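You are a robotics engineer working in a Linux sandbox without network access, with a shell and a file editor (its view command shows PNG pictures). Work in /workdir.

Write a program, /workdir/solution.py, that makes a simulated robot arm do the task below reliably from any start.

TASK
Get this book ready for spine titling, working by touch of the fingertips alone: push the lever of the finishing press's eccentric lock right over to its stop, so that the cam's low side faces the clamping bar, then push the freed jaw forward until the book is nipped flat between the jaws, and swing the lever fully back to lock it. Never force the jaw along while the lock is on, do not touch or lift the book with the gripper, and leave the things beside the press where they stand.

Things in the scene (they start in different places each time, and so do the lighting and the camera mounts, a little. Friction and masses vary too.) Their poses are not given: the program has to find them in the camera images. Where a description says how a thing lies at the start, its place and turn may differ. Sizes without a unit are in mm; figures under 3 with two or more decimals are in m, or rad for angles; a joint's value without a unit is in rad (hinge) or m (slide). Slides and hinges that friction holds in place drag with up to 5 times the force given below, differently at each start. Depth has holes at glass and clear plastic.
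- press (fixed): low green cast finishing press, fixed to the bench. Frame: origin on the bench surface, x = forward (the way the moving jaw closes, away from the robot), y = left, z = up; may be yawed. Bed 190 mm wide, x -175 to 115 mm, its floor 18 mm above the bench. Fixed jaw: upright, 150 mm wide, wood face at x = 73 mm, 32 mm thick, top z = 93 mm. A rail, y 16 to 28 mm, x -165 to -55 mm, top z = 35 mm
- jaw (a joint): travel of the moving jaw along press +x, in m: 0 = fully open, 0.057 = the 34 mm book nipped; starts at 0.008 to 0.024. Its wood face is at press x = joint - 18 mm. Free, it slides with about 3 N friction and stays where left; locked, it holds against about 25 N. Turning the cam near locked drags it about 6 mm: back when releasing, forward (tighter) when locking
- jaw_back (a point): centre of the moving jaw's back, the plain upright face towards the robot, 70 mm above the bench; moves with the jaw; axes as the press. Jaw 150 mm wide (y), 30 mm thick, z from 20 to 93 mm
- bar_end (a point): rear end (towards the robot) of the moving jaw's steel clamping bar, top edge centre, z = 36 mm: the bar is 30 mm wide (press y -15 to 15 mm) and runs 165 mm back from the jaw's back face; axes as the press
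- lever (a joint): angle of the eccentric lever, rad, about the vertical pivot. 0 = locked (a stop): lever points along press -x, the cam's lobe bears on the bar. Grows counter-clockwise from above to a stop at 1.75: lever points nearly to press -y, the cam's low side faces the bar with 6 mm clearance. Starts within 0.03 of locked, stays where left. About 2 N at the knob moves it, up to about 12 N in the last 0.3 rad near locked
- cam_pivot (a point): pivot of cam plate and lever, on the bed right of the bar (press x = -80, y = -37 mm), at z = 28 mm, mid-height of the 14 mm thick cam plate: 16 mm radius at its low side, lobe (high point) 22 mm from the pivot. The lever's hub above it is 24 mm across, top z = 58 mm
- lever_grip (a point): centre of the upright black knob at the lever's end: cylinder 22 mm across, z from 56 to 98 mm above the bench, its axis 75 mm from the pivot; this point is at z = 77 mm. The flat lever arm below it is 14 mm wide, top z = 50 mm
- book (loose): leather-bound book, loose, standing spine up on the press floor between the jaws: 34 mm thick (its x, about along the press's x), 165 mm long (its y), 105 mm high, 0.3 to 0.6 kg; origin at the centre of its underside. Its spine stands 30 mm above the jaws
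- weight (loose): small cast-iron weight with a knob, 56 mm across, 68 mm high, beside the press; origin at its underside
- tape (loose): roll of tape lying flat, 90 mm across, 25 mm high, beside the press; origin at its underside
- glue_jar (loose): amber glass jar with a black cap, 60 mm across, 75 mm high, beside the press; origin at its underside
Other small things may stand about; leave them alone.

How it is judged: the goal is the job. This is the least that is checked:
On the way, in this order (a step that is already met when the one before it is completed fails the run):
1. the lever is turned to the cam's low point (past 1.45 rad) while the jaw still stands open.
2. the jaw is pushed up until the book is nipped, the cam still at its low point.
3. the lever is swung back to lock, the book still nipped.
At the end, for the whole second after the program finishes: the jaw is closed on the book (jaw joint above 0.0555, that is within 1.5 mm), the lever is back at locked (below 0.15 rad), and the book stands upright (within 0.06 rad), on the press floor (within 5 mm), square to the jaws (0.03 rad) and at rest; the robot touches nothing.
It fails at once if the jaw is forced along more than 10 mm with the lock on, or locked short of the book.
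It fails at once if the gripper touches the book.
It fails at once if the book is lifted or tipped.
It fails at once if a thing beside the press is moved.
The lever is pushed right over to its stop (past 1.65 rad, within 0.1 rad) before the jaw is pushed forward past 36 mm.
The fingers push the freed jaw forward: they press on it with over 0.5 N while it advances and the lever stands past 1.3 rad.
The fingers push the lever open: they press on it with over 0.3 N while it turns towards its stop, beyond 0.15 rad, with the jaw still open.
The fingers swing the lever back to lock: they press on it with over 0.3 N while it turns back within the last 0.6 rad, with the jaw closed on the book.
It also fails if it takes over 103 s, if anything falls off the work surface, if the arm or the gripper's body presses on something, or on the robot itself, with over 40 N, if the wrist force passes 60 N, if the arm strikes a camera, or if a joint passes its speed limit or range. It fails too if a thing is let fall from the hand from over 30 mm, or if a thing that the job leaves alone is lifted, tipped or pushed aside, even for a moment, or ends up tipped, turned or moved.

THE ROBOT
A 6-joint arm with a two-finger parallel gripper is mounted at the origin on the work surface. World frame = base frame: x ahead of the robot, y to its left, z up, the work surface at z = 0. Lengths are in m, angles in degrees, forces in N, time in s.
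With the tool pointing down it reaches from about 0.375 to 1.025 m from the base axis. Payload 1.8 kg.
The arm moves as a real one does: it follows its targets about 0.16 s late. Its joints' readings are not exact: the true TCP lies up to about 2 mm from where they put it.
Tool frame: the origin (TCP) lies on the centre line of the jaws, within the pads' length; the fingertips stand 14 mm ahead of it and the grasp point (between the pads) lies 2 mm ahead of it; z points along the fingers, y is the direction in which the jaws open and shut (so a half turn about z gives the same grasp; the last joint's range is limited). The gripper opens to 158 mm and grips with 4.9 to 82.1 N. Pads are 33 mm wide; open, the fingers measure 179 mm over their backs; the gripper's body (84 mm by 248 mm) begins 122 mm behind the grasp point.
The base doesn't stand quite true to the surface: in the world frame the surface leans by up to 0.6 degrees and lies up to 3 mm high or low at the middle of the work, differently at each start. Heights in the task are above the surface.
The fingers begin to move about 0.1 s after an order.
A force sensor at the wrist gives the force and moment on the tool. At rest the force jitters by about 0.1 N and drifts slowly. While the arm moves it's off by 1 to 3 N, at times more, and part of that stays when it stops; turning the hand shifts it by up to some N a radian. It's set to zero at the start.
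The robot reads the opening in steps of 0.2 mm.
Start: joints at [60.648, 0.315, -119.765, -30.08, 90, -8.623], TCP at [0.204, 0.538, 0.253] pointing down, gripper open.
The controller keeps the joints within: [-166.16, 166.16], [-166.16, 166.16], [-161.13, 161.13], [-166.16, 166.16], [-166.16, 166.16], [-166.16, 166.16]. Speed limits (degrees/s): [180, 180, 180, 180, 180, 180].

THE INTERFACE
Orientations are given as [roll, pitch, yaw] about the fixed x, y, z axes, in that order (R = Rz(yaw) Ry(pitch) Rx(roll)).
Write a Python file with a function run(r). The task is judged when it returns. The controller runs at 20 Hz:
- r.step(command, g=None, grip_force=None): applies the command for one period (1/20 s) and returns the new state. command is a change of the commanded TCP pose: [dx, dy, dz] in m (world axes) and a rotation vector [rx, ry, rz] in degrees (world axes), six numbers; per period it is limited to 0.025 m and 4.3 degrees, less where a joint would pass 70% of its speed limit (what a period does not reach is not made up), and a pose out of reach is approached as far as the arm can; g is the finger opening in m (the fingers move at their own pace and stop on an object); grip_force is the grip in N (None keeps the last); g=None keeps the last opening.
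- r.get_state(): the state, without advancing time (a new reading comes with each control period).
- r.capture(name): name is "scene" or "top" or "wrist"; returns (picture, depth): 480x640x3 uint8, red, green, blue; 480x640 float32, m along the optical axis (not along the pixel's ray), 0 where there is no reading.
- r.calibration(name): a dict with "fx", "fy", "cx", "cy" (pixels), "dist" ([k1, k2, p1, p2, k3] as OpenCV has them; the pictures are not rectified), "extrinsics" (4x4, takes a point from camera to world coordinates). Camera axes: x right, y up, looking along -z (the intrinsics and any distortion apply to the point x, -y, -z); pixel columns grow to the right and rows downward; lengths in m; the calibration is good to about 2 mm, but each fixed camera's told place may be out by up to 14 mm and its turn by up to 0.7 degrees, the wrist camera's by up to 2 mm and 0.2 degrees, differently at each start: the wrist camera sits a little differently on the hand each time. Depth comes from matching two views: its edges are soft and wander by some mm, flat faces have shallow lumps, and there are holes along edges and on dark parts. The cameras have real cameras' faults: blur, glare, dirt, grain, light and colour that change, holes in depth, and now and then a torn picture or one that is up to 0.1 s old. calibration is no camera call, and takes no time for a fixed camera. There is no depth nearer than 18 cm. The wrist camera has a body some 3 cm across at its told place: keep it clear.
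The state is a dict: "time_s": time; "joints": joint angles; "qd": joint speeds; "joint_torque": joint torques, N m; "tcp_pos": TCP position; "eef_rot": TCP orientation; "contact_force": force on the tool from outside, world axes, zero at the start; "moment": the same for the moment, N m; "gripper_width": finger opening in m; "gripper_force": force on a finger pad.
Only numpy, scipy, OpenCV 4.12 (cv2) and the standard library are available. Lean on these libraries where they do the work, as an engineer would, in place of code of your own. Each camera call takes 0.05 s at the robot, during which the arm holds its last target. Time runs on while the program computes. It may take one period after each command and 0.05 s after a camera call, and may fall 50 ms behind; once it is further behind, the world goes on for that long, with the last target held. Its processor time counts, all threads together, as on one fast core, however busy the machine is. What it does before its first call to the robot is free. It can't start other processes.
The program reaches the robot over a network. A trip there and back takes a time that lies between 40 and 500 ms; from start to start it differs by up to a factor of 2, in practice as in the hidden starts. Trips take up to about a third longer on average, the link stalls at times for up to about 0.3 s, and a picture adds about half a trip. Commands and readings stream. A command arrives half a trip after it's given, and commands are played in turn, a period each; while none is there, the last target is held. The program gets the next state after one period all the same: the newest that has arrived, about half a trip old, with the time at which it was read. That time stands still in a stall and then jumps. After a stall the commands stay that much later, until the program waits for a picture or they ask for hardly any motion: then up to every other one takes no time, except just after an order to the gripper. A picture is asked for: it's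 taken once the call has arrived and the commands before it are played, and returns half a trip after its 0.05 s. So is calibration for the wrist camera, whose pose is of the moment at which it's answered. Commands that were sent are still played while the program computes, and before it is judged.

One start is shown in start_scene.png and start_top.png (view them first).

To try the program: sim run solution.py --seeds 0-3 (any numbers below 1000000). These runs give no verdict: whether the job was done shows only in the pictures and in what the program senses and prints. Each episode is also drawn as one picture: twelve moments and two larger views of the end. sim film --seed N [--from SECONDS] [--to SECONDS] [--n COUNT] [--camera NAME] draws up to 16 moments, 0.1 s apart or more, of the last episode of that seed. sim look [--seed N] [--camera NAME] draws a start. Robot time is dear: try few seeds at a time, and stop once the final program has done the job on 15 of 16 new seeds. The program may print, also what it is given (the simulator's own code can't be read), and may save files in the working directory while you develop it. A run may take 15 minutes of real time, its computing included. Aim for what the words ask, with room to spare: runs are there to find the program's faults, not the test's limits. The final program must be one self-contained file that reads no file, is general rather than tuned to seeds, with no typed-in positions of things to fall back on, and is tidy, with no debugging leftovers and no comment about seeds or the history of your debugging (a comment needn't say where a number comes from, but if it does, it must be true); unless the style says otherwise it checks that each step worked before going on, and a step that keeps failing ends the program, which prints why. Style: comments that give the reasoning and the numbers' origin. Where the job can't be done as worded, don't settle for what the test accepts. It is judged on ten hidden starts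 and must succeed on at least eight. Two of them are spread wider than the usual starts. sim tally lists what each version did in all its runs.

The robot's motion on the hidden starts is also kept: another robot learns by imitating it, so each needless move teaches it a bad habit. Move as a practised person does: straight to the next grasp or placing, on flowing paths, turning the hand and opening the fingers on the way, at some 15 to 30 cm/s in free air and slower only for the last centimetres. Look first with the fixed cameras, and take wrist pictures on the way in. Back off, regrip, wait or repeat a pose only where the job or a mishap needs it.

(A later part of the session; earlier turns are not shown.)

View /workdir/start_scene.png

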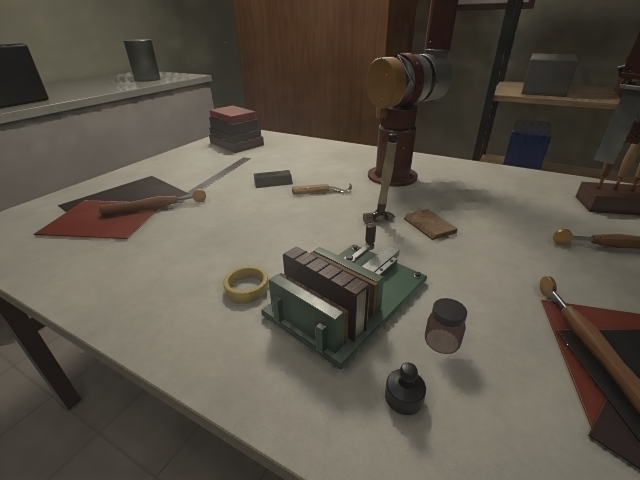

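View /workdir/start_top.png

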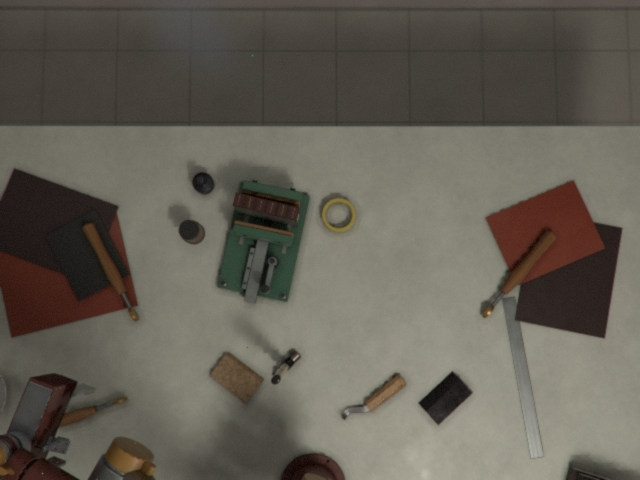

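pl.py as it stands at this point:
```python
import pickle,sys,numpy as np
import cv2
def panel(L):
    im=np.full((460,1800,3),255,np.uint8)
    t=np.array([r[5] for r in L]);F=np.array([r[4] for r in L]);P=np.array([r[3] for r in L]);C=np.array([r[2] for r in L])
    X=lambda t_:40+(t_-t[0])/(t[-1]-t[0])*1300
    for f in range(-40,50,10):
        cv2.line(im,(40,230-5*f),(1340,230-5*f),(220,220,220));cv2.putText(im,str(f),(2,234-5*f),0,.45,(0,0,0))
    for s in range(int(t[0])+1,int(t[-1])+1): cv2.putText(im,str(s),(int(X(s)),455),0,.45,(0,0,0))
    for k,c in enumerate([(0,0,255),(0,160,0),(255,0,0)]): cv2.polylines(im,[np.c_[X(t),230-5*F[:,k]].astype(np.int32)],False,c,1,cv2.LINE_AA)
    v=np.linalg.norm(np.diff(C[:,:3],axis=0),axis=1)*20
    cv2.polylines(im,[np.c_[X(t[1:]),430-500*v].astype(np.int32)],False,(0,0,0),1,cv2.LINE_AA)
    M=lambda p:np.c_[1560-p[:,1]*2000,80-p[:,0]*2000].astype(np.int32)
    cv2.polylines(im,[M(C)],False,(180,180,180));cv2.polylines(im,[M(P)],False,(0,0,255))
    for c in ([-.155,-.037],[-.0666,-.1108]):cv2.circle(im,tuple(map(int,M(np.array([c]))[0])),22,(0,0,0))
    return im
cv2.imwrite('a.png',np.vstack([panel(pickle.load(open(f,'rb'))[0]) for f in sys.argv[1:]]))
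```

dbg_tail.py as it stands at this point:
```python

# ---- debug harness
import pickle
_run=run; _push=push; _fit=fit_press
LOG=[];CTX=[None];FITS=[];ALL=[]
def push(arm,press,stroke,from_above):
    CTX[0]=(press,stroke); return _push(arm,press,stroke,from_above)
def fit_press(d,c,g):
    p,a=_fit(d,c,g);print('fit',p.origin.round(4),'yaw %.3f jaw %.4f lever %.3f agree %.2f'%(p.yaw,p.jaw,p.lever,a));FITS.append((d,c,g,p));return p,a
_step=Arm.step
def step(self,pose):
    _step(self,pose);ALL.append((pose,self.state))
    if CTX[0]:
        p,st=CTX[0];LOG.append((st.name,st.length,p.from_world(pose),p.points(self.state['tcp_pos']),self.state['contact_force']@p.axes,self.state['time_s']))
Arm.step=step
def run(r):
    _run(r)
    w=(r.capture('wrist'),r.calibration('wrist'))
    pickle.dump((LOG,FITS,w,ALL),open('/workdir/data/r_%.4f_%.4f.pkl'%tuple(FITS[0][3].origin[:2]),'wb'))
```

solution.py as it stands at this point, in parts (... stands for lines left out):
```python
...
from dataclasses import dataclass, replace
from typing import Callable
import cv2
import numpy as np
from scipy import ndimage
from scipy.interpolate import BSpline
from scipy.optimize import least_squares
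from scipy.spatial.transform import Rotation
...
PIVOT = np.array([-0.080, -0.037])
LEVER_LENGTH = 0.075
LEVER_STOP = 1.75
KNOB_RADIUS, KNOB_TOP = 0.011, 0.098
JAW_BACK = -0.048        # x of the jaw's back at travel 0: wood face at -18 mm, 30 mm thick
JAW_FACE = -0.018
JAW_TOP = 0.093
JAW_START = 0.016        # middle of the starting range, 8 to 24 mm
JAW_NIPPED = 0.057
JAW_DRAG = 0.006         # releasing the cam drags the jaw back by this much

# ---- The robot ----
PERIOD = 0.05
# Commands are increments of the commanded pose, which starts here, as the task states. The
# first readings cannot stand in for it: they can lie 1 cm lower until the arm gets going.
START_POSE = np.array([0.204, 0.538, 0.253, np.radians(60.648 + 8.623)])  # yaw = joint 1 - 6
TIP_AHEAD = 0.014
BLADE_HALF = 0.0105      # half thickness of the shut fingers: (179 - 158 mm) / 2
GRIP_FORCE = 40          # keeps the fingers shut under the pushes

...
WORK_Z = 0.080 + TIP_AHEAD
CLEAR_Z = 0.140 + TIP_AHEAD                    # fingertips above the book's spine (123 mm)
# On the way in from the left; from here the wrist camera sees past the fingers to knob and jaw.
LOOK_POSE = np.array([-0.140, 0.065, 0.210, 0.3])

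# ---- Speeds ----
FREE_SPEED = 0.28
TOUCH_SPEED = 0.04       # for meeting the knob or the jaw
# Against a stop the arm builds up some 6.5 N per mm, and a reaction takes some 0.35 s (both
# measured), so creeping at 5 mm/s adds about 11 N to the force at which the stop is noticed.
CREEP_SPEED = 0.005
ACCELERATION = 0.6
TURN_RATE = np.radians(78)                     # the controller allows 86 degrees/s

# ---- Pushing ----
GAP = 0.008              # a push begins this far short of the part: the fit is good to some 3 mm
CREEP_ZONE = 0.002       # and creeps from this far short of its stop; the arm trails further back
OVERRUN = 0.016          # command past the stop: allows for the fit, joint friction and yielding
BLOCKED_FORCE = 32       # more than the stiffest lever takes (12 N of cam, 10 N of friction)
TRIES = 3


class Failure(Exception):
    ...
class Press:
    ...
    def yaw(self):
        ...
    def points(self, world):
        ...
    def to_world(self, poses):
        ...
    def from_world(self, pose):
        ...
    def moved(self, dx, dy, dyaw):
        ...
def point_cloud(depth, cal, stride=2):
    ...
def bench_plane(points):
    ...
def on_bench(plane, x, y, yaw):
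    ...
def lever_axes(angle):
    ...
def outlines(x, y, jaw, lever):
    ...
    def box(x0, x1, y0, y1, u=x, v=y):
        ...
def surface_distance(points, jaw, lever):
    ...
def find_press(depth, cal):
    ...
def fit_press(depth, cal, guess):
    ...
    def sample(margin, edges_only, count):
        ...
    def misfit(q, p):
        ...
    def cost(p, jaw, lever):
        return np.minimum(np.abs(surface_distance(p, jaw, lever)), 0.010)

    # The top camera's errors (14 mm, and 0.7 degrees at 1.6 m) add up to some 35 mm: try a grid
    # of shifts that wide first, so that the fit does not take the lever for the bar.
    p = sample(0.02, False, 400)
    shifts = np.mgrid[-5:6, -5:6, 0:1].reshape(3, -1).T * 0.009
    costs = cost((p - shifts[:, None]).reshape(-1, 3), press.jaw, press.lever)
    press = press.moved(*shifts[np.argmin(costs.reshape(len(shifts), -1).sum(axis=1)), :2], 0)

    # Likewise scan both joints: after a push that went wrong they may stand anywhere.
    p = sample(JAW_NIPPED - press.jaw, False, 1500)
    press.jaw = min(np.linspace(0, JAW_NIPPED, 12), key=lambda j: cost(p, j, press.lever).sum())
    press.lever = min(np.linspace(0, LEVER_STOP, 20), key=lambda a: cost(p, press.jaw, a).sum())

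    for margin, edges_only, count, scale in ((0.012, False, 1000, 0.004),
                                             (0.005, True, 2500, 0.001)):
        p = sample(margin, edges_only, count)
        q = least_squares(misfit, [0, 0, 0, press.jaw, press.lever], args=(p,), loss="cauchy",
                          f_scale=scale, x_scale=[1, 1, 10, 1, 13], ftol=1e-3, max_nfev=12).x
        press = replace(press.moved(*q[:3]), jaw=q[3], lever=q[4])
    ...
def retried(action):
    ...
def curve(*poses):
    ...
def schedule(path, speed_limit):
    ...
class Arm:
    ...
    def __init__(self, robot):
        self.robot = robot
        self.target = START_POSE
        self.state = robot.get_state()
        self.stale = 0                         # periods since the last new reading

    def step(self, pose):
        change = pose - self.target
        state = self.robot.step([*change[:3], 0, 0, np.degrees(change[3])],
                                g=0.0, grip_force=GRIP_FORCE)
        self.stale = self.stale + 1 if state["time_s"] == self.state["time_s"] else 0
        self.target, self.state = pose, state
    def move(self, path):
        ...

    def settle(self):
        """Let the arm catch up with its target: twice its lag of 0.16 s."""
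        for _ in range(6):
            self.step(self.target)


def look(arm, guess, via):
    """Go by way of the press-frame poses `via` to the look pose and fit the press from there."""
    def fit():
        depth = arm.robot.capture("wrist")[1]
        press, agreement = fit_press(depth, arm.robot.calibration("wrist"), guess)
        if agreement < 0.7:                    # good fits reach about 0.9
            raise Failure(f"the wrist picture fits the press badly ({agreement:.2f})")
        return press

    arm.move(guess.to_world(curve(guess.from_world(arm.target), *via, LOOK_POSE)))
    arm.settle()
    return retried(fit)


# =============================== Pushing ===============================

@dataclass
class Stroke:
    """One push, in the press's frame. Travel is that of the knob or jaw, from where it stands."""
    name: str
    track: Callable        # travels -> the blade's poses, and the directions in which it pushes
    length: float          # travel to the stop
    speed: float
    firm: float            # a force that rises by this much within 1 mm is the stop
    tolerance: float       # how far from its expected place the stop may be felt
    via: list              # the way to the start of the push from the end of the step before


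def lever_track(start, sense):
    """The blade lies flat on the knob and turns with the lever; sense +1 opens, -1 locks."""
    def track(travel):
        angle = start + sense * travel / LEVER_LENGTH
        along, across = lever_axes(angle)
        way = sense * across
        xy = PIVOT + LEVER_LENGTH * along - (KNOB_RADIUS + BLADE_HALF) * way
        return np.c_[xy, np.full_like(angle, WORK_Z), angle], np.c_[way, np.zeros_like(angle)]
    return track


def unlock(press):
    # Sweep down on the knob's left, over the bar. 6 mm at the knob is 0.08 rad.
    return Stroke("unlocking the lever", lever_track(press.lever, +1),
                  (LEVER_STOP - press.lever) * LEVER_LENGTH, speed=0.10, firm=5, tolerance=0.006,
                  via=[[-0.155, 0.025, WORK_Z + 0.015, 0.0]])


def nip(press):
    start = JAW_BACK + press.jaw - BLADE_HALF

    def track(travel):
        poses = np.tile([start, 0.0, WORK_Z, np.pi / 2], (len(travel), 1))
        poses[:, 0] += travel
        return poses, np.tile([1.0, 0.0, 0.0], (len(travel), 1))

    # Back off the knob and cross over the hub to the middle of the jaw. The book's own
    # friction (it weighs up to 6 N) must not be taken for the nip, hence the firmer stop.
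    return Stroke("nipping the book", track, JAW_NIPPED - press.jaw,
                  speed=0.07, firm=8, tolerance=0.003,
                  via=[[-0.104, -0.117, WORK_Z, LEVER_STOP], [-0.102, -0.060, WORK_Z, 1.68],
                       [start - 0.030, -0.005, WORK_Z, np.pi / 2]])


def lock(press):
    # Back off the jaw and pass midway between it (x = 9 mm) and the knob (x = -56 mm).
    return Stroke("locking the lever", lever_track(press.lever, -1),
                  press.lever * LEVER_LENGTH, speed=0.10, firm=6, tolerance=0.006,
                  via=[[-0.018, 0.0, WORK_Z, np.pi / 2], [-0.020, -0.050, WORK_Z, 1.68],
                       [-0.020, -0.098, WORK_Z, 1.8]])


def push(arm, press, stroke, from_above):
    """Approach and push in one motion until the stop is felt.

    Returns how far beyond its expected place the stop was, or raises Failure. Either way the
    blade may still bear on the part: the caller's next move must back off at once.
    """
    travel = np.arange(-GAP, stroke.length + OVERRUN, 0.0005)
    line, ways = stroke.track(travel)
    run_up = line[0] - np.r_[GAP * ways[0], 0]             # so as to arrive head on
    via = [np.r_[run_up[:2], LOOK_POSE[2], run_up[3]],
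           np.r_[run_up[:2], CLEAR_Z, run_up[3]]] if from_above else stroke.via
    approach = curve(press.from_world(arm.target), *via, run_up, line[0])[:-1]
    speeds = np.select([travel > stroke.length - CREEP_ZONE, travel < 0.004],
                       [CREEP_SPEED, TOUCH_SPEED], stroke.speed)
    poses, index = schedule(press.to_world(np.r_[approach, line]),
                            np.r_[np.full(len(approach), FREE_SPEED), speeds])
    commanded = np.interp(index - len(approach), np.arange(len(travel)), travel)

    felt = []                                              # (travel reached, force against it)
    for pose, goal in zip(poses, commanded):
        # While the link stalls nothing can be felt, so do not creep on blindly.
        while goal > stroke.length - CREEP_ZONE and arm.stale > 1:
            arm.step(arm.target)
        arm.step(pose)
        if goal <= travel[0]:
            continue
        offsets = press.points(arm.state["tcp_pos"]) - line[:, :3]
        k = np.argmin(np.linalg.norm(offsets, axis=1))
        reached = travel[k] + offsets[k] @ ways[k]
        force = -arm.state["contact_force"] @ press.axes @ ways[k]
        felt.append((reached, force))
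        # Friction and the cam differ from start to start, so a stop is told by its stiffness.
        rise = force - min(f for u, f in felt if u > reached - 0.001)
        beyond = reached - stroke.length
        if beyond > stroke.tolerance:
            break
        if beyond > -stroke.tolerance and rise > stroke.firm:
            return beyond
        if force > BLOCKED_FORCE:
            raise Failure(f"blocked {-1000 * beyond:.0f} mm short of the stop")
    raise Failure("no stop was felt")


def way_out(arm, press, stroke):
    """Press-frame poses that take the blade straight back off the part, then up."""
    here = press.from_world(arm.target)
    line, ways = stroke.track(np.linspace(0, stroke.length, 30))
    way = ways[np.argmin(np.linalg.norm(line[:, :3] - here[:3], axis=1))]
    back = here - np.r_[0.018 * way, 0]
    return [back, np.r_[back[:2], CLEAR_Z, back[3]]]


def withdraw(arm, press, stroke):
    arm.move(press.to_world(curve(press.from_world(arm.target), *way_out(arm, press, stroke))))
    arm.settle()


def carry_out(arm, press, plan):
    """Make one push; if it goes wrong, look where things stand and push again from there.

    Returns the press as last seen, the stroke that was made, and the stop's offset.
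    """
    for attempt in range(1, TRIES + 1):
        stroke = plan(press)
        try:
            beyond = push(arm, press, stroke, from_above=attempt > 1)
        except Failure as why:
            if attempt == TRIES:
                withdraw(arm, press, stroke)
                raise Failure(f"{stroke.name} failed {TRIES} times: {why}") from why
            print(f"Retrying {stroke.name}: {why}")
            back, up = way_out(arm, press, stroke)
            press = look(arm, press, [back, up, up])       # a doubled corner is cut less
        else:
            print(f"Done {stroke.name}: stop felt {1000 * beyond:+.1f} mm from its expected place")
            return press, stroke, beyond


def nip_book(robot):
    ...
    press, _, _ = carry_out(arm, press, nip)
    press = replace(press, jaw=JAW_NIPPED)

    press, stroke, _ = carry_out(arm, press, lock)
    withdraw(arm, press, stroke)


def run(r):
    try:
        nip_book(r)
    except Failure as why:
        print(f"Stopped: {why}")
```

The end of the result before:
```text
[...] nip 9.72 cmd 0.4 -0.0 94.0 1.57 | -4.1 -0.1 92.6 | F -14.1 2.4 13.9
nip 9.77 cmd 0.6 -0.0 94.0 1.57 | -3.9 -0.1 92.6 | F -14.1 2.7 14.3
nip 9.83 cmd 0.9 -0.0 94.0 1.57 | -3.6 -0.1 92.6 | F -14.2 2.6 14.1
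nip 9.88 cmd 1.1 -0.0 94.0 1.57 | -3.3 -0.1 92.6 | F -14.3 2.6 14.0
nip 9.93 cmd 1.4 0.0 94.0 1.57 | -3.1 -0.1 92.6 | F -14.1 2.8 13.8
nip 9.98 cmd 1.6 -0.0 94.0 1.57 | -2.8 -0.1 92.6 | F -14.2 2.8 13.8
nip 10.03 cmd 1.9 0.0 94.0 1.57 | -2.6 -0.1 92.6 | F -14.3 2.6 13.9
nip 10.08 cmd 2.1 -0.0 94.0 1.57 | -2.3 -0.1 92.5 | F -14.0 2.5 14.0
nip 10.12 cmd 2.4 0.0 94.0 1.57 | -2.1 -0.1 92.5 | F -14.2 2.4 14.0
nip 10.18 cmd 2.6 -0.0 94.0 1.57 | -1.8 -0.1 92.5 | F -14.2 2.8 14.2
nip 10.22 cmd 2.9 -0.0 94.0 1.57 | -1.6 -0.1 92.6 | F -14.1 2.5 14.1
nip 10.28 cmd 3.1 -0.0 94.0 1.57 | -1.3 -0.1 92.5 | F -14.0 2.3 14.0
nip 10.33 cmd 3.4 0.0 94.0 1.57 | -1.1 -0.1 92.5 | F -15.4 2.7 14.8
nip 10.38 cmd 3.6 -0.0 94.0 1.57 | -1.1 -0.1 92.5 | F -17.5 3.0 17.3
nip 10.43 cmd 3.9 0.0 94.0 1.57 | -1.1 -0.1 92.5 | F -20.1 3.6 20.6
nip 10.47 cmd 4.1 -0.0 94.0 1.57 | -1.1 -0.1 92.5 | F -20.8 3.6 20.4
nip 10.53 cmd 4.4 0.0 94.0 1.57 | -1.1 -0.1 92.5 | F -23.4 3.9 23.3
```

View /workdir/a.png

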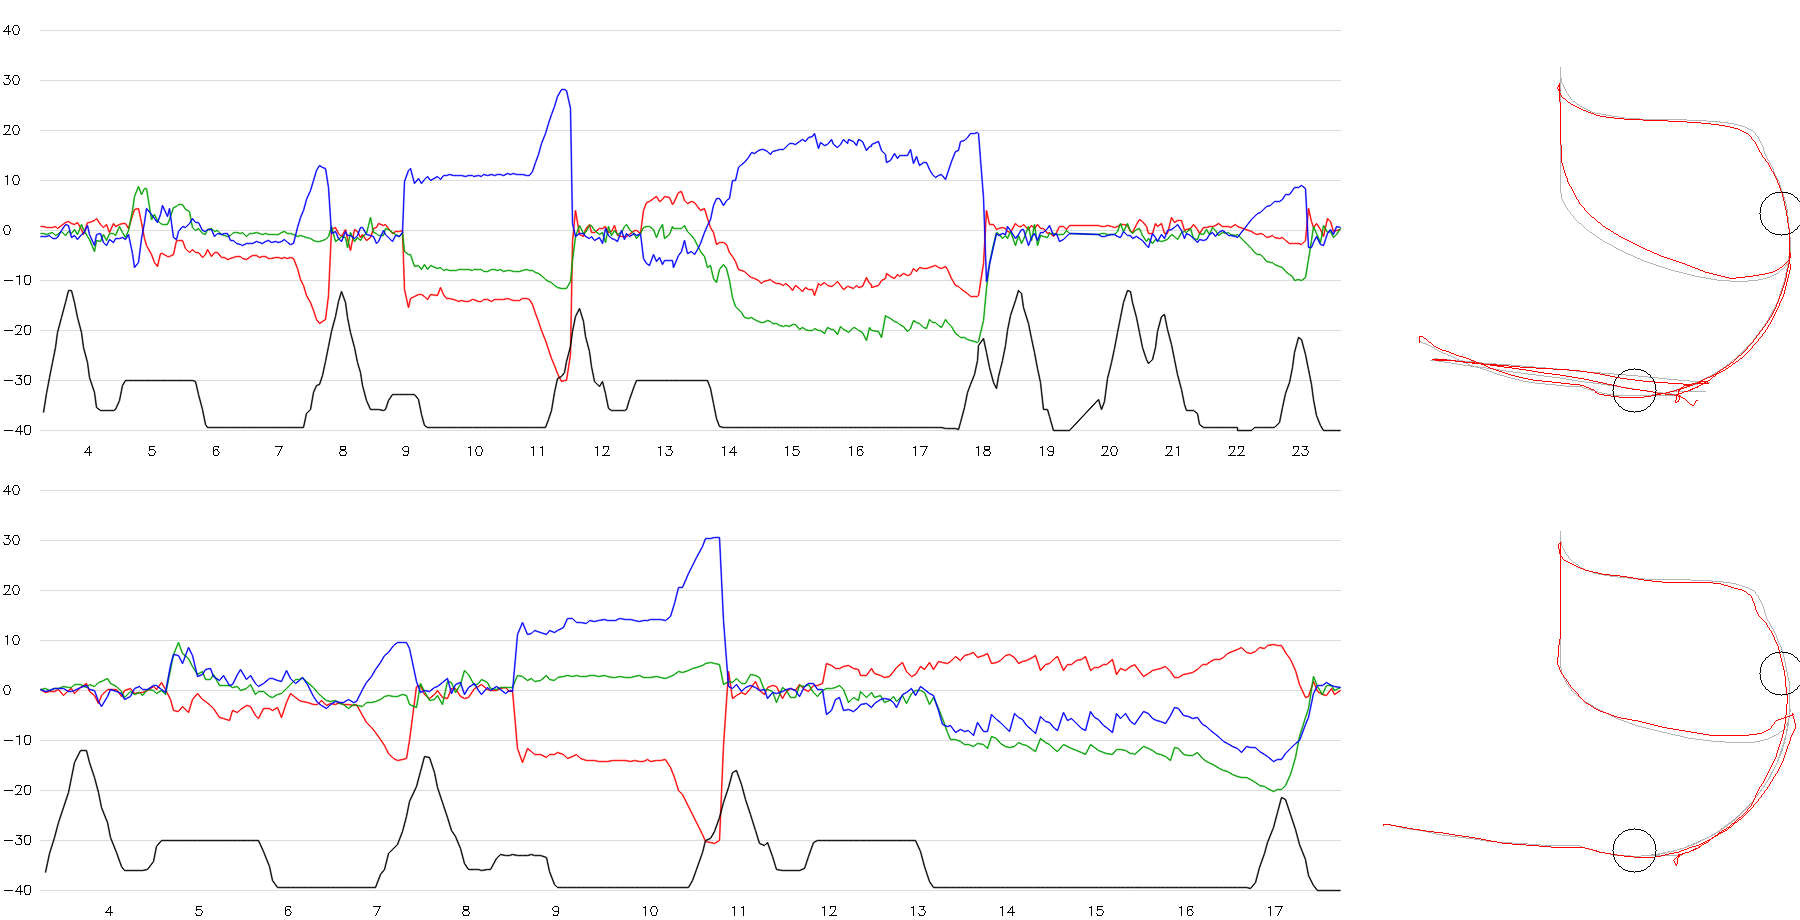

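```bash
cd /workdir; python3 - <<'E'
s=open('solution.py').read()
def rep(a,b):
    global s
    assert s.count(a)==1,a
    s=s.replace(a,b)
def between(a,b,new):
    global s
    i=s.index(a);j=s.index(b,i);s=s[:i]+new+s[j:]
between("# Commands are increments","TIP_AHEAD","")
between("# Against a stop the arm","ACCELERATION = ",'''# A reaction takes some 0.35 s, and against a stop the arm builds up some 6.5 N per mm pushing
# outwards but only 1.3 to 2 N per mm sideways (all measured). At these speeds, the push grows
# by about 11 N beyond the force at which the stop is noticed.
CREEP_OUTWARDS = 0.005
CREEP_SIDEWAYS = 0.015
''')
between("CREEP_ZONE = ","TRIES = ",'''FIRM = 5                 # a stop: this much more force within 1 mm; stick-slip gives up to 3 N
BLOCKED_FORCE = 42       # the stiffest pushes take about 30 N in all; 60 N is the wrist's limit
''')
rep('''        self.target = START_POSE
        self.state = robot.get_state()
        self.stale = 0                         # periods since the last new reading
''','''        self.stale = 0                         # periods since the last new reading
        self.synchronise()

    def synchronise(self):
        """Take the pose read at rest for the commanded one: commands are only increments."""
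        self.state = self.robot.get_state()
        self.target = np.r_[self.state["tcp_pos"], np.radians(self.state["eef_rot"][2])]
''')
rep('''    arm.settle()
    return retried(fit)
''','''    arm.settle()
    press = retried(fit)
    arm.synchronise()      # the readings at the very start can lie 1 cm below the commanded pose
    return press
''')
between("    speed: float\n","def lever_track",'''    via: list              # the way to the start of the push from the end of the step before
    speed: float
    tolerance: float       # how far from its expected place the stop may be felt
    # The arm yields under load, so its command must run on past the stop:
    onward: np.ndarray     # in this direction,
    overrun: float         # this far at most,
    creep: float           # at this speed,
    creep_from: float      # from this far past the stop (negative: short of it).


''')
between("def unlock(","def push(",'''def unlock(press):
    # Sweep down on the knob's left, over the bar. 6 mm at the knob is 0.08 rad. The creep begins
    # early because, so far, only the camera has said where the stop is.
    return Stroke("unlocking the lever", lever_track(press.lever, +1),
                  length=(LEVER_STOP - press.lever) * LEVER_LENGTH,
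                  via=[[-0.155, 0.025, WORK_Z + 0.015, 0.0]], speed=0.10, tolerance=0.006,
                  onward=np.r_[lever_axes(LEVER_STOP)[1], 0], overrun=0.016,
                  creep=CREEP_OUTWARDS, creep_from=-0.002)


def nip(press):
    if press.lever < 1.45:
        raise Failure("the cam is not at its low point, so the jaw must not be pushed")
    start, forward = JAW_BACK + press.jaw - BLADE_HALF, np.array([1.0, 0.0, 0.0])

    def track(travel):
        poses = np.tile([start, 0.0, WORK_Z, np.pi / 2], (len(travel), 1))
        poses[:, 0] += travel
        return poses, np.tile(forward, (len(travel), 1))

    # Back off the knob and cross over the hub to the middle of the jaw, so as not to skew it.
    return Stroke("nipping the book", track, length=JAW_NIPPED - press.jaw,
                  via=[[-0.104, -0.117, WORK_Z, LEVER_STOP], [-0.102, -0.060, WORK_Z, 1.68],
                       [start - 0.030, -0.005, WORK_Z, np.pi / 2]], speed=0.07, tolerance=0.003,
                  onward=forward, overrun=0.016, creep=CREEP_OUTWARDS, creep_from=0.0)


def lock(press):
    if press.jaw < JAW_NIPPED - 0.003:
        raise Failure("the jaw is short of the book, so it must not be locked")
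    # The cam's 10 to 20 N leave the arm 10 to 15 mm behind its command. Make that up by swinging
    # about the base: running on in any other direction would also rub hard along the knob.
    x, y, _ = press.origin + press.axes @ [PIVOT[0] - LEVER_LENGTH, PIVOT[1], 0]
    sideways = np.array([-y, x, 0]) / np.hypot(x, y) @ press.axes
    # Back off the jaw and pass midway between it (x = 9 mm) and the knob (x = -56 mm).
    return Stroke("locking the lever", lever_track(press.lever, -1),
                  length=press.lever * LEVER_LENGTH,
                  via=[[-0.018, 0.0, WORK_Z, np.pi / 2], [-0.020, -0.050, WORK_Z, 1.68],
                       [-0.020, -0.098, WORK_Z, 1.8]], speed=0.10, tolerance=0.006,
                  onward=sideways, overrun=0.040, creep=CREEP_SIDEWAYS, creep_from=0.007)


def progress(arm, press, stroke):
    """The travel that the blade has really reached, and the direction of the push there."""
    travel = np.arange(-GAP, stroke.length + GAP, 0.002)
    line, ways = stroke.track(travel)
    offsets = press.points(arm.state["tcp_pos"]) - line[:, :3]
    k = np.argmin(np.linalg.norm(offsets, axis=1))
    return travel[k] + offsets[k] @ ways[k], ways[k]


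''')
between("    travel = np.arange(-GAP, stroke.length + OVERRUN","    run_up =",'''    travel = np.arange(-GAP, stroke.length + stroke.overrun, 0.0005)
    line, ways = stroke.track(np.minimum(travel, stroke.length))
    line[:, :3] += np.outer(np.maximum(travel - stroke.length, 0), stroke.onward)
''')
between("    speeds = np.select","    poses, index =",'''    creep_from = stroke.length + stroke.creep_from
    speeds = np.select([travel > creep_from, travel < 0.004],
                       [stroke.creep, TOUCH_SPEED], stroke.speed)
''')
rep("goal > stroke.length - CREEP_ZONE and","goal > creep_from and")
between("        offsets = press.points(arm.state[\"tcp_pos\"]) - line[:, :3]\n        k = np.argmin(np.linalg.norm(offsets, axis=1))\n        reached","        felt.append",'''        reached, way = progress(arm, press, stroke)
        force = -arm.state["contact_force"] @ press.axes @ way
''')
rep("rise > stroke.firm","rise > FIRM")
rep("if force > BLOCKED_FORCE",'if np.linalg.norm(arm.state["contact_force"]) > BLOCKED_FORCE')
between("    here = press.from_world(arm.target)\n    line, ways","def withdraw",'''    _, way = progress(arm, press, stroke)
    x, y, _ = press.points(arm.state["tcp_pos"]) - 0.012 * way
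    yaw = press.from_world(arm.target)[3]
    # The corner is given twice so that the curve is off the part before it rises.
    return [[x, y, WORK_Z, yaw], [x, y, WORK_Z, yaw], [x, y, CLEAR_Z, yaw]]


''')
rep('''            back, up = way_out(arm, press, stroke)
            press = look(arm, press, [back, up, up])       # a doubled corner is cut less
''','''            via = way_out(arm, press, stroke)
            press = look(arm, press, via + via[-1:])
''')
open('solution.py','w').write(s)
t=open('dbg_tail.py').read()
t=t.replace("def run(r):\n    _run(r)","""_find=find_press;TOP=[]
def find_press(d,c):
    TOP.append((d,c));return _find(d,c)
def run(r):
    _run(r)
    print('t_end',r.get_state()['time_s'])""").replace("(LOG,FITS,w,ALL)","(LOG,FITS,w,ALL,TOP)").replace("    pickle.dump","    p,a=_fit(w[0][1],w[1],replace(FITS[0][3],jaw=.057,lever=0));print('END jaw %.4f lever %.3f agree %.2f'%(p.jaw,p.lever,a))\n    pickle.dump")
open('dbg_tail.py','w').write(t)
E
mkdir -p old; mv data/r_* old; cat solution.py dbg_tail.py > dbg.py; sim run dbg.py --seeds 0-3; python3 pl.py data/r_*; ls data
```

View /workdir/a.png

```text
seed 0: ran (17.58 s, 0.17 s of it while the program computed)
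  peaks (forces smoothed over 0.04 s; joint_speed as a share of its limit): {'wrist_N': 40.3, 'joint_speed': 0.48}
  printed:
    fit [0.6001 0.0644 0.004 ] yaw -0.289 jaw 0.0219 lever 0.033 agree 0.91
    Done unlocking the lever: stop felt +0.7 mm from its expected place
    Done nipping the book: stop felt -0.2 mm from its expected place
    Done locking the lever: stop felt +0.3 mm from its expected place
    t_end 15.75
    END jaw 0.0574 lever -0.020 agree 0.96
seed 1: ran (16.9 s, 0.17 s of it while the program computed)
  peaks (forces smoothed over 0.04 s; joint_speed as a share of its limit): {'wrist_N': 38.86, 'joint_speed': 0.46}
  printed:
    fit [ 6.278e-01  9.920e-02 -2.000e-04] yaw 0.271 jaw 0.0134 lever 0.024 agree 0.92
    Done unlocking the lever: stop felt +0.7 mm from its expected place
    Done nipping the book: stop felt +0.3 mm from its expected place
    Done locking the lever: stop felt -1.0 mm from its expected place
    t_end 15.0833
    END jaw 0.0577 lever 0.000 agree 0.96
seed 2: ran (16.97 s, 0.17 s of it while the program computed)
  peaks (forces smoothed over 0.04 s; joint_speed as a share of its limit): {'wrist_N': 36.35, 'joint_speed': 0.47}
  printed:
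    fit [ 0.6434 -0.0728 -0.0015] yaw -0.247 jaw 0.0183 lever 0.026 agree 0.91
    Done unlocking the lever: stop felt +1.3 mm from its expected place
    Done nipping the book: stop felt -0.6 mm from its expected place
    Done locking the lever: stop felt +1.1 mm from its expected place
    t_end 15.25
    END jaw 0.0580 lever 0.002 agree 0.96
seed 3: ran (17.7 s, 0.12 s of it while the program computed)
  peaks (forces smoothed over 0.04 s; joint_speed as a share of its limit): {'wrist_N': 34.07, 'joint_speed': 0.46}
  printed:
    fit [ 6.224e-01 -7.120e-02 -6.000e-04] yaw 0.047 jaw 0.0092 lever 0.016 agree 0.89
    Done unlocking the lever: stop felt -0.5 mm from its expected place
    Done nipping the book: stop felt -0.5 mm from its expected place
    Done locking the lever: stop felt +0.3 mm from its expected place
    t_end 15.85
    END jaw 0.0580 lever -0.003 agree 0.96
seed 0 drawn, picture: /workdir/pics/film_14_0.png
seed 1 drawn, picture: /workdir/pics/film_14_1.png
seed 2 drawn, picture: /workdir/pics/film_14_2.png
seed 3 drawn, picture: /workdir/pics/film_14_3.png
4 run
e4.pkl
e5.pkl
g0.pkl
g1.pkl
g2.pkl
g3.pkl
p_0.5999.pkl
p_0.6283.pkl
r_0.6001_0.0644.pkl
r_0.6224_-0.0712.pkl
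r_0.6278_0.0992.pkl
r_0.6434_-0.0728.pkl
```

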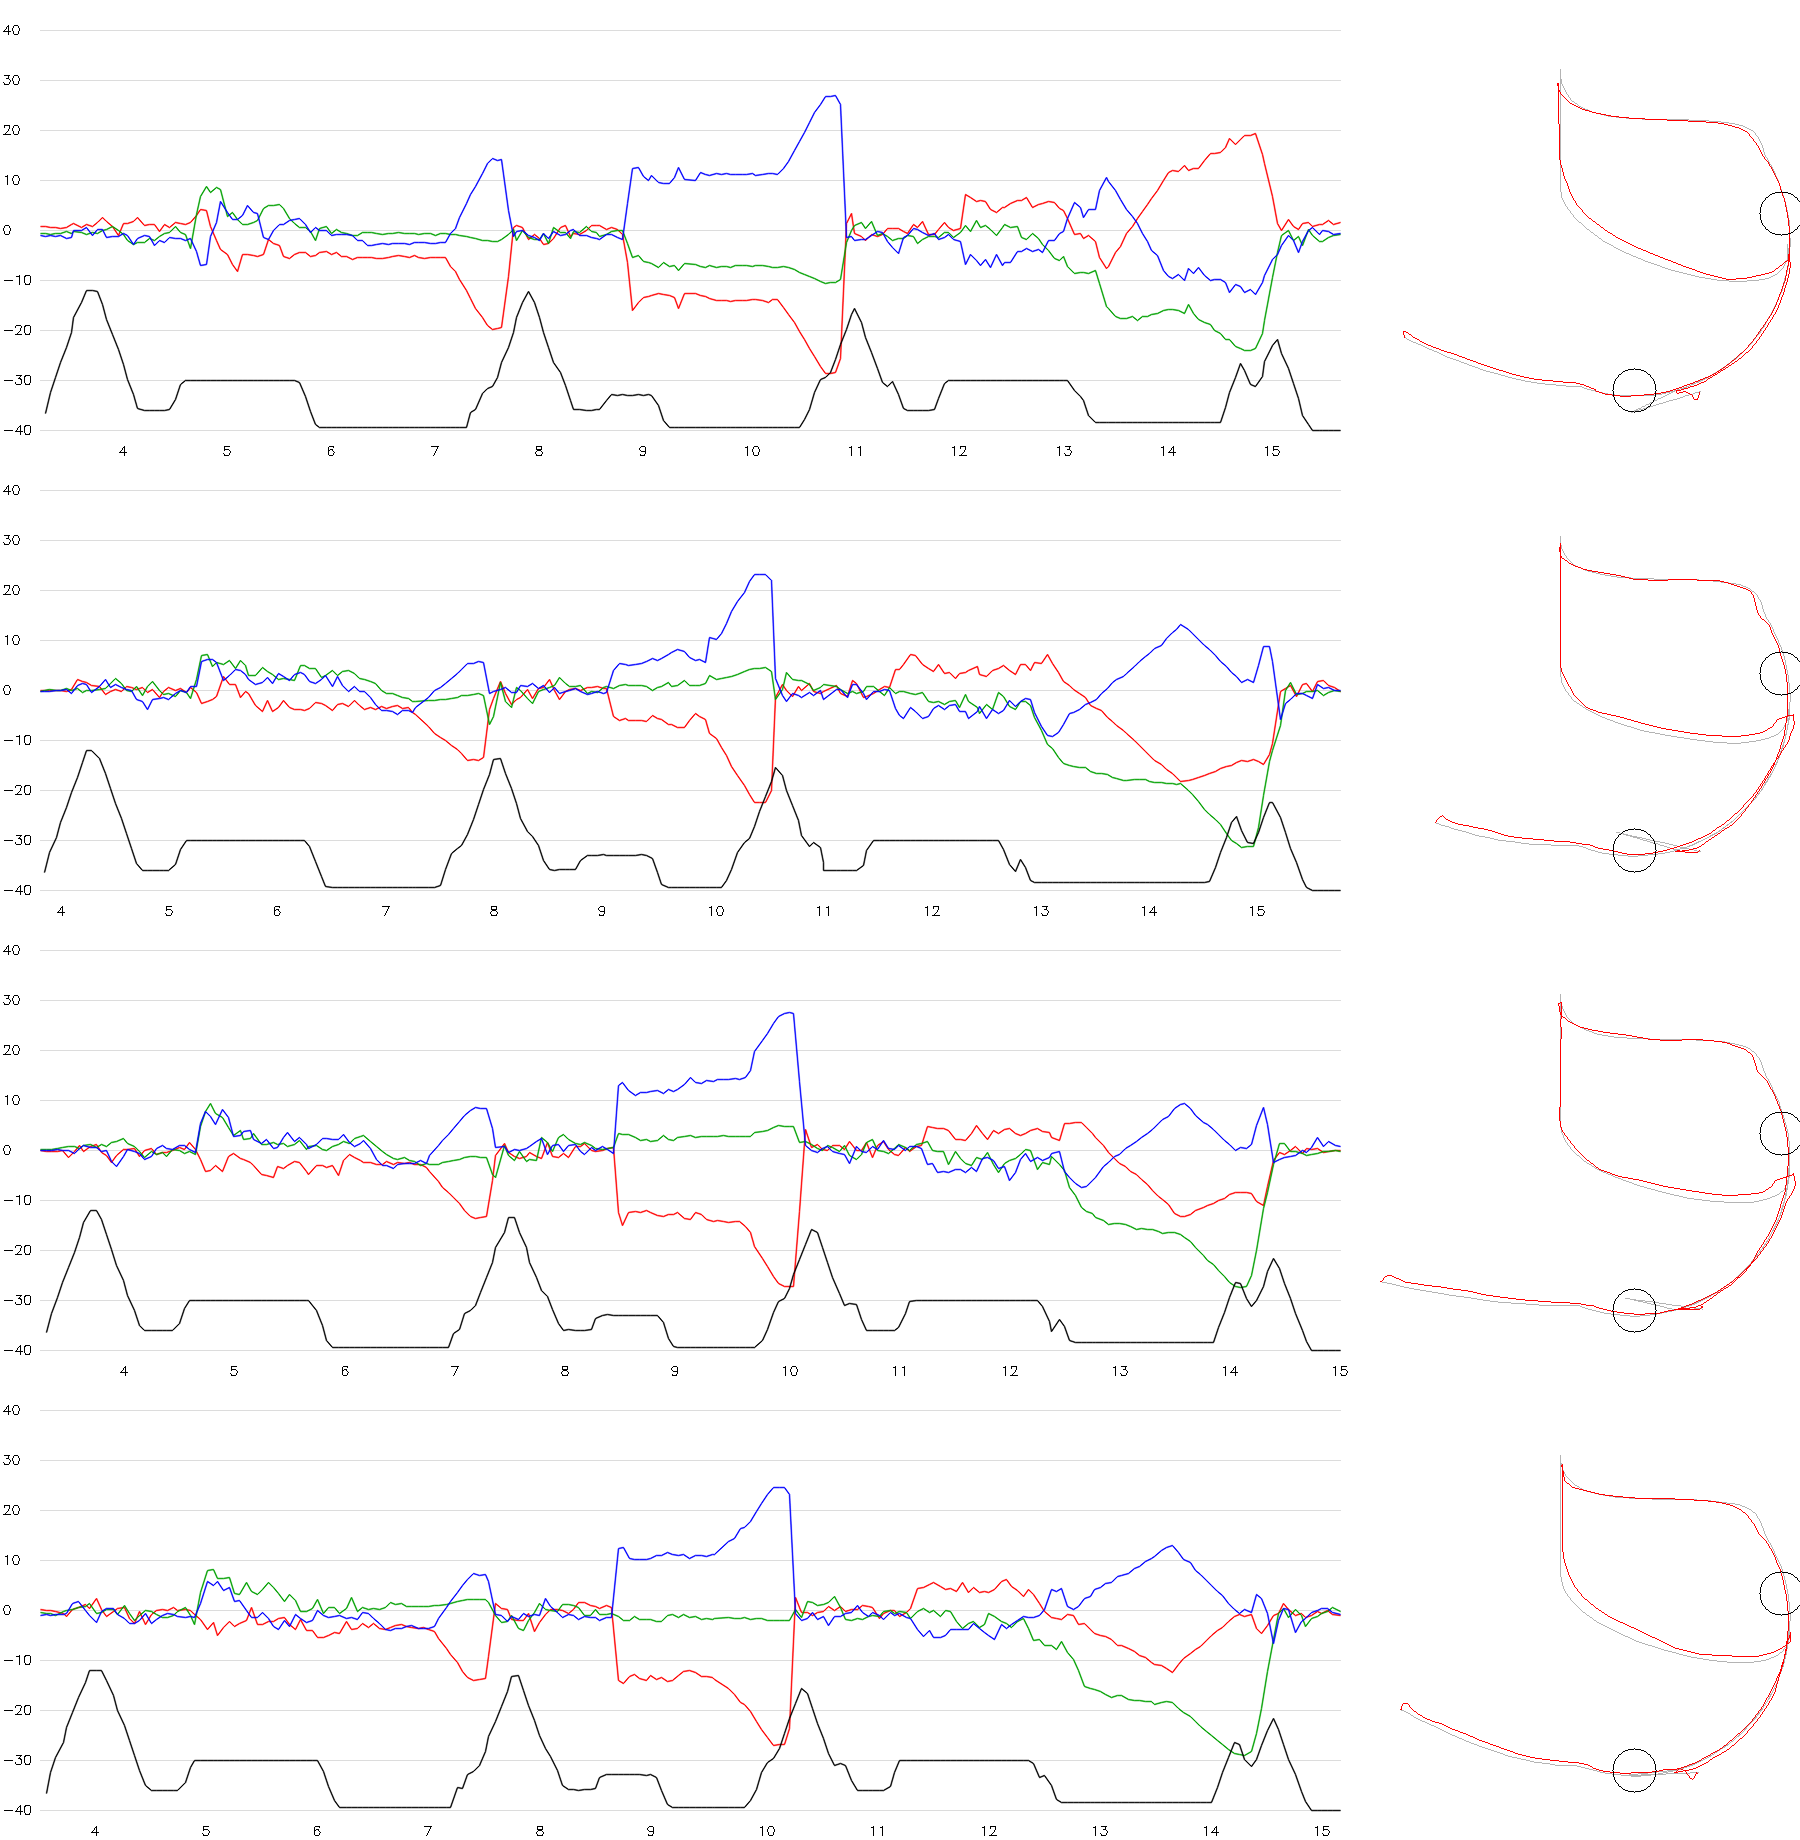

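```bash
cd /workdir; python3 - <<'E'
s=open('solution.py').read()
def rep(a,b):
    global s
    assert s.count(a)==1,a
    s=s.replace(a,b)
def between(a,b,new):
    global s
    i=s.index(a);j=s.index(b,i);s=s[:i]+new+s[j:]
between("    # The cam's 10 to 20 N","    # Back off the jaw and pass",'''    # The cam's 10 to 20 N leave the arm 10 to 20 mm behind its command (measured). The arm yields
    # about its base, while the knob ends up moving along the press's y: running on midway between
    # those two directions keeps the fingers from rubbing hard along the knob.
    x, y, _ = press.origin + press.axes @ [PIVOT[0] - LEVER_LENGTH, PIVOT[1], 0]
    onward = np.array([-y, x, 0]) / np.hypot(x, y) @ press.axes + [0, 1, 0]
    onward /= np.linalg.norm(onward)
''')
rep("onward=sideways, overrun=0.040, creep=CREEP_SIDEWAYS, creep_from=0.007","onward=onward, overrun=0.050, creep=CREEP_SIDEWAYS, creep_from=0.010")
rep("only 1.3 to 2 N","only 1 to 2 N")
rep("by about 11 N beyond","by about 10 N beyond")
rep("        press = replace(press.moved(*q[:3]), jaw=q[3], lever=q[4])","""        press = replace(press.moved(*q[:3]), jaw=np.clip(q[3], 0, JAW_NIPPED + 0.002),
                        lever=np.clip(q[4], 0, LEVER_STOP))""")
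between("def look(arm","# =============================== Pushing",'''def survey(arm, guess):
    """Fit the press to a wrist picture taken where the arm comes to rest."""
    def fit():
        depth = arm.robot.capture("wrist")[1]
        press, agreement = fit_press(depth, arm.robot.calibration("wrist"), guess)
        if agreement < 0.7:                    # good fits reach about 0.9
            raise Failure(f"the wrist picture fits the press badly ({agreement:.2f})")
        return press

    arm.settle()
    press = retried(fit)
    arm.synchronise()      # the readings at the very start can lie 1 cm below the commanded pose
    return press


def look(arm, guess, via):
    """Go by way of the press-frame poses `via` to the look pose, and survey the press."""
    arm.move(guess.to_world(curve(guess.from_world(arm.target), *via, LOOK_POSE)))
    return survey(arm, guess)


''')
rep("*way_out(arm, press, stroke))))\n    arm.settle()\n","*way_out(arm, press, stroke))))\n")
rep('''    withdraw(arm, press, stroke)


def run''','''    withdraw(arm, press, stroke)

    # Where the hand comes to rest, its camera sees the lever and the jaw's back.
    press = survey(arm, replace(press, lever=0.0))
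    seen = f"jaw seen at {1000 * press.jaw:.1f} mm, lever at {press.lever:.2f} rad"
    if press.jaw < JAW_NIPPED - 0.002 or press.lever > 0.1:
        raise Failure(f"the press does not look shut and locked: {seen}")
    print(f"The book is nipped and locked: {seen}")


def run''')
open('solution.py','w').write(s)
E
cat > inj.py <<'E'

_progress=progress;DONE=set()
def progress(arm,press,stroke):
    u,w=_progress(arm,press,stroke)
    if stroke.name not in DONE and u>0.2*stroke.length:
        DONE.add(stroke.name);raise Failure('injected')
    return u,w
E
mv data/r_* old; cat solution.py dbg_tail.py inj.py > dbg.py; sim run dbg.py --seeds 4;  cat solution.py dbg_tail.py > dbg.py; sim run dbg.py --seeds 0;sim run dbg.py --seeds 3; python3 pl.py data/r_*
```

View /workdir/a.png

```text
seed 4: ran (30.17 s, 0.19 s of it while the program computed)
  peaks (forces smoothed over 0.04 s; joint_speed as a share of its limit): {'wrist_N': 30.6, 'joint_speed': 0.52}
  printed:
    fit [0.6437 0.0021 0.0039] yaw -0.254 jaw 0.0176 lever 0.009 agree 0.90
    Retrying unlocking the lever: injected
    fit [0.6444 0.0019 0.0039] yaw -0.264 jaw 0.0118 lever 0.951 agree 0.91
    Done unlocking the lever: stop felt -1.0 mm from its expected place
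    Retrying nipping the book: injected
    fit [0.643  0.0033 0.0039] yaw -0.253 jaw 0.0385 lever 1.744 agree 0.83
    Done nipping the book: stop felt -0.5 mm from its expected place
    Retrying locking the lever: injected
    fit [0.644  0.0044 0.0049] yaw -0.254 jaw 0.0568 lever 0.946 agree 0.88
    Done locking the lever: stop felt -2.5 mm from its expected place
    fit [0.6438 0.001  0.0045] yaw -0.254 jaw 0.0571 lever 0.001 agree 0.96
    The book is nipped and locked: jaw seen at 57.1 mm, lever at 0.00 rad
    t_end 28.3167
    END jaw 0.0572 lever 0.000 agree 0.97
seed 4 drawn, picture: /workdir/pics/film_15_4.png
1 run
seed 0: ran (17.73 s, 0.12 s of it while the program computed)
  peaks (forces smoothed over 0.04 s; joint_speed as a share of its limit): {'wrist_N': 40.3, 'joint_speed': 0.48}
  printed:
    fit [0.6001 0.0644 0.004 ] yaw -0.289 jaw 0.0219 lever 0.033 agree 0.91
    Done unlocking the lever: stop felt +0.7 mm from its expected place
    Done nipping the book: stop felt -0.2 mm from its expected place
    Done locking the lever: stop felt +0.2 mm from its expected place
    fit [0.6008 0.0635 0.0052] yaw -0.289 jaw 0.0575 lever 0.000 agree 0.96
    The book is nipped and locked: jaw seen at 57.5 mm, lever at 0.00 rad
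    t_end 15.95
    END jaw 0.0577 lever 0.000 agree 0.96
seed 0 drawn, picture: /workdir/pics/film_16_0.png
1 run
seed 3: ran (17.64 s, 0.18 s of it while the program computed)
  peaks (forces smoothed over 0.04 s; joint_speed as a share of its limit): {'wrist_N': 36.6, 'joint_speed': 0.46}
  printed:
    fit [ 6.224e-01 -7.120e-02 -6.000e-04] yaw 0.047 jaw 0.0092 lever 0.016 agree 0.89
    Done unlocking the lever: stop felt -0.5 mm from its expected place
    Done nipping the book: stop felt -0.5 mm from its expected place
    Done locking the lever: stop felt +0.3 mm from its expected place
    fit [ 6.214e-01 -7.170e-02 -4.000e-04] yaw 0.044 jaw 0.0578 lever 0.005 agree 0.96
    The book is nipped and locked: jaw seen at 57.8 mm, lever at 0.01 rad
    t_end 15.7333
    END jaw 0.0578 lever 0.006 agree 0.96
seed 3 drawn, picture: /workdir/pics/film_17_3.png
1 run
```

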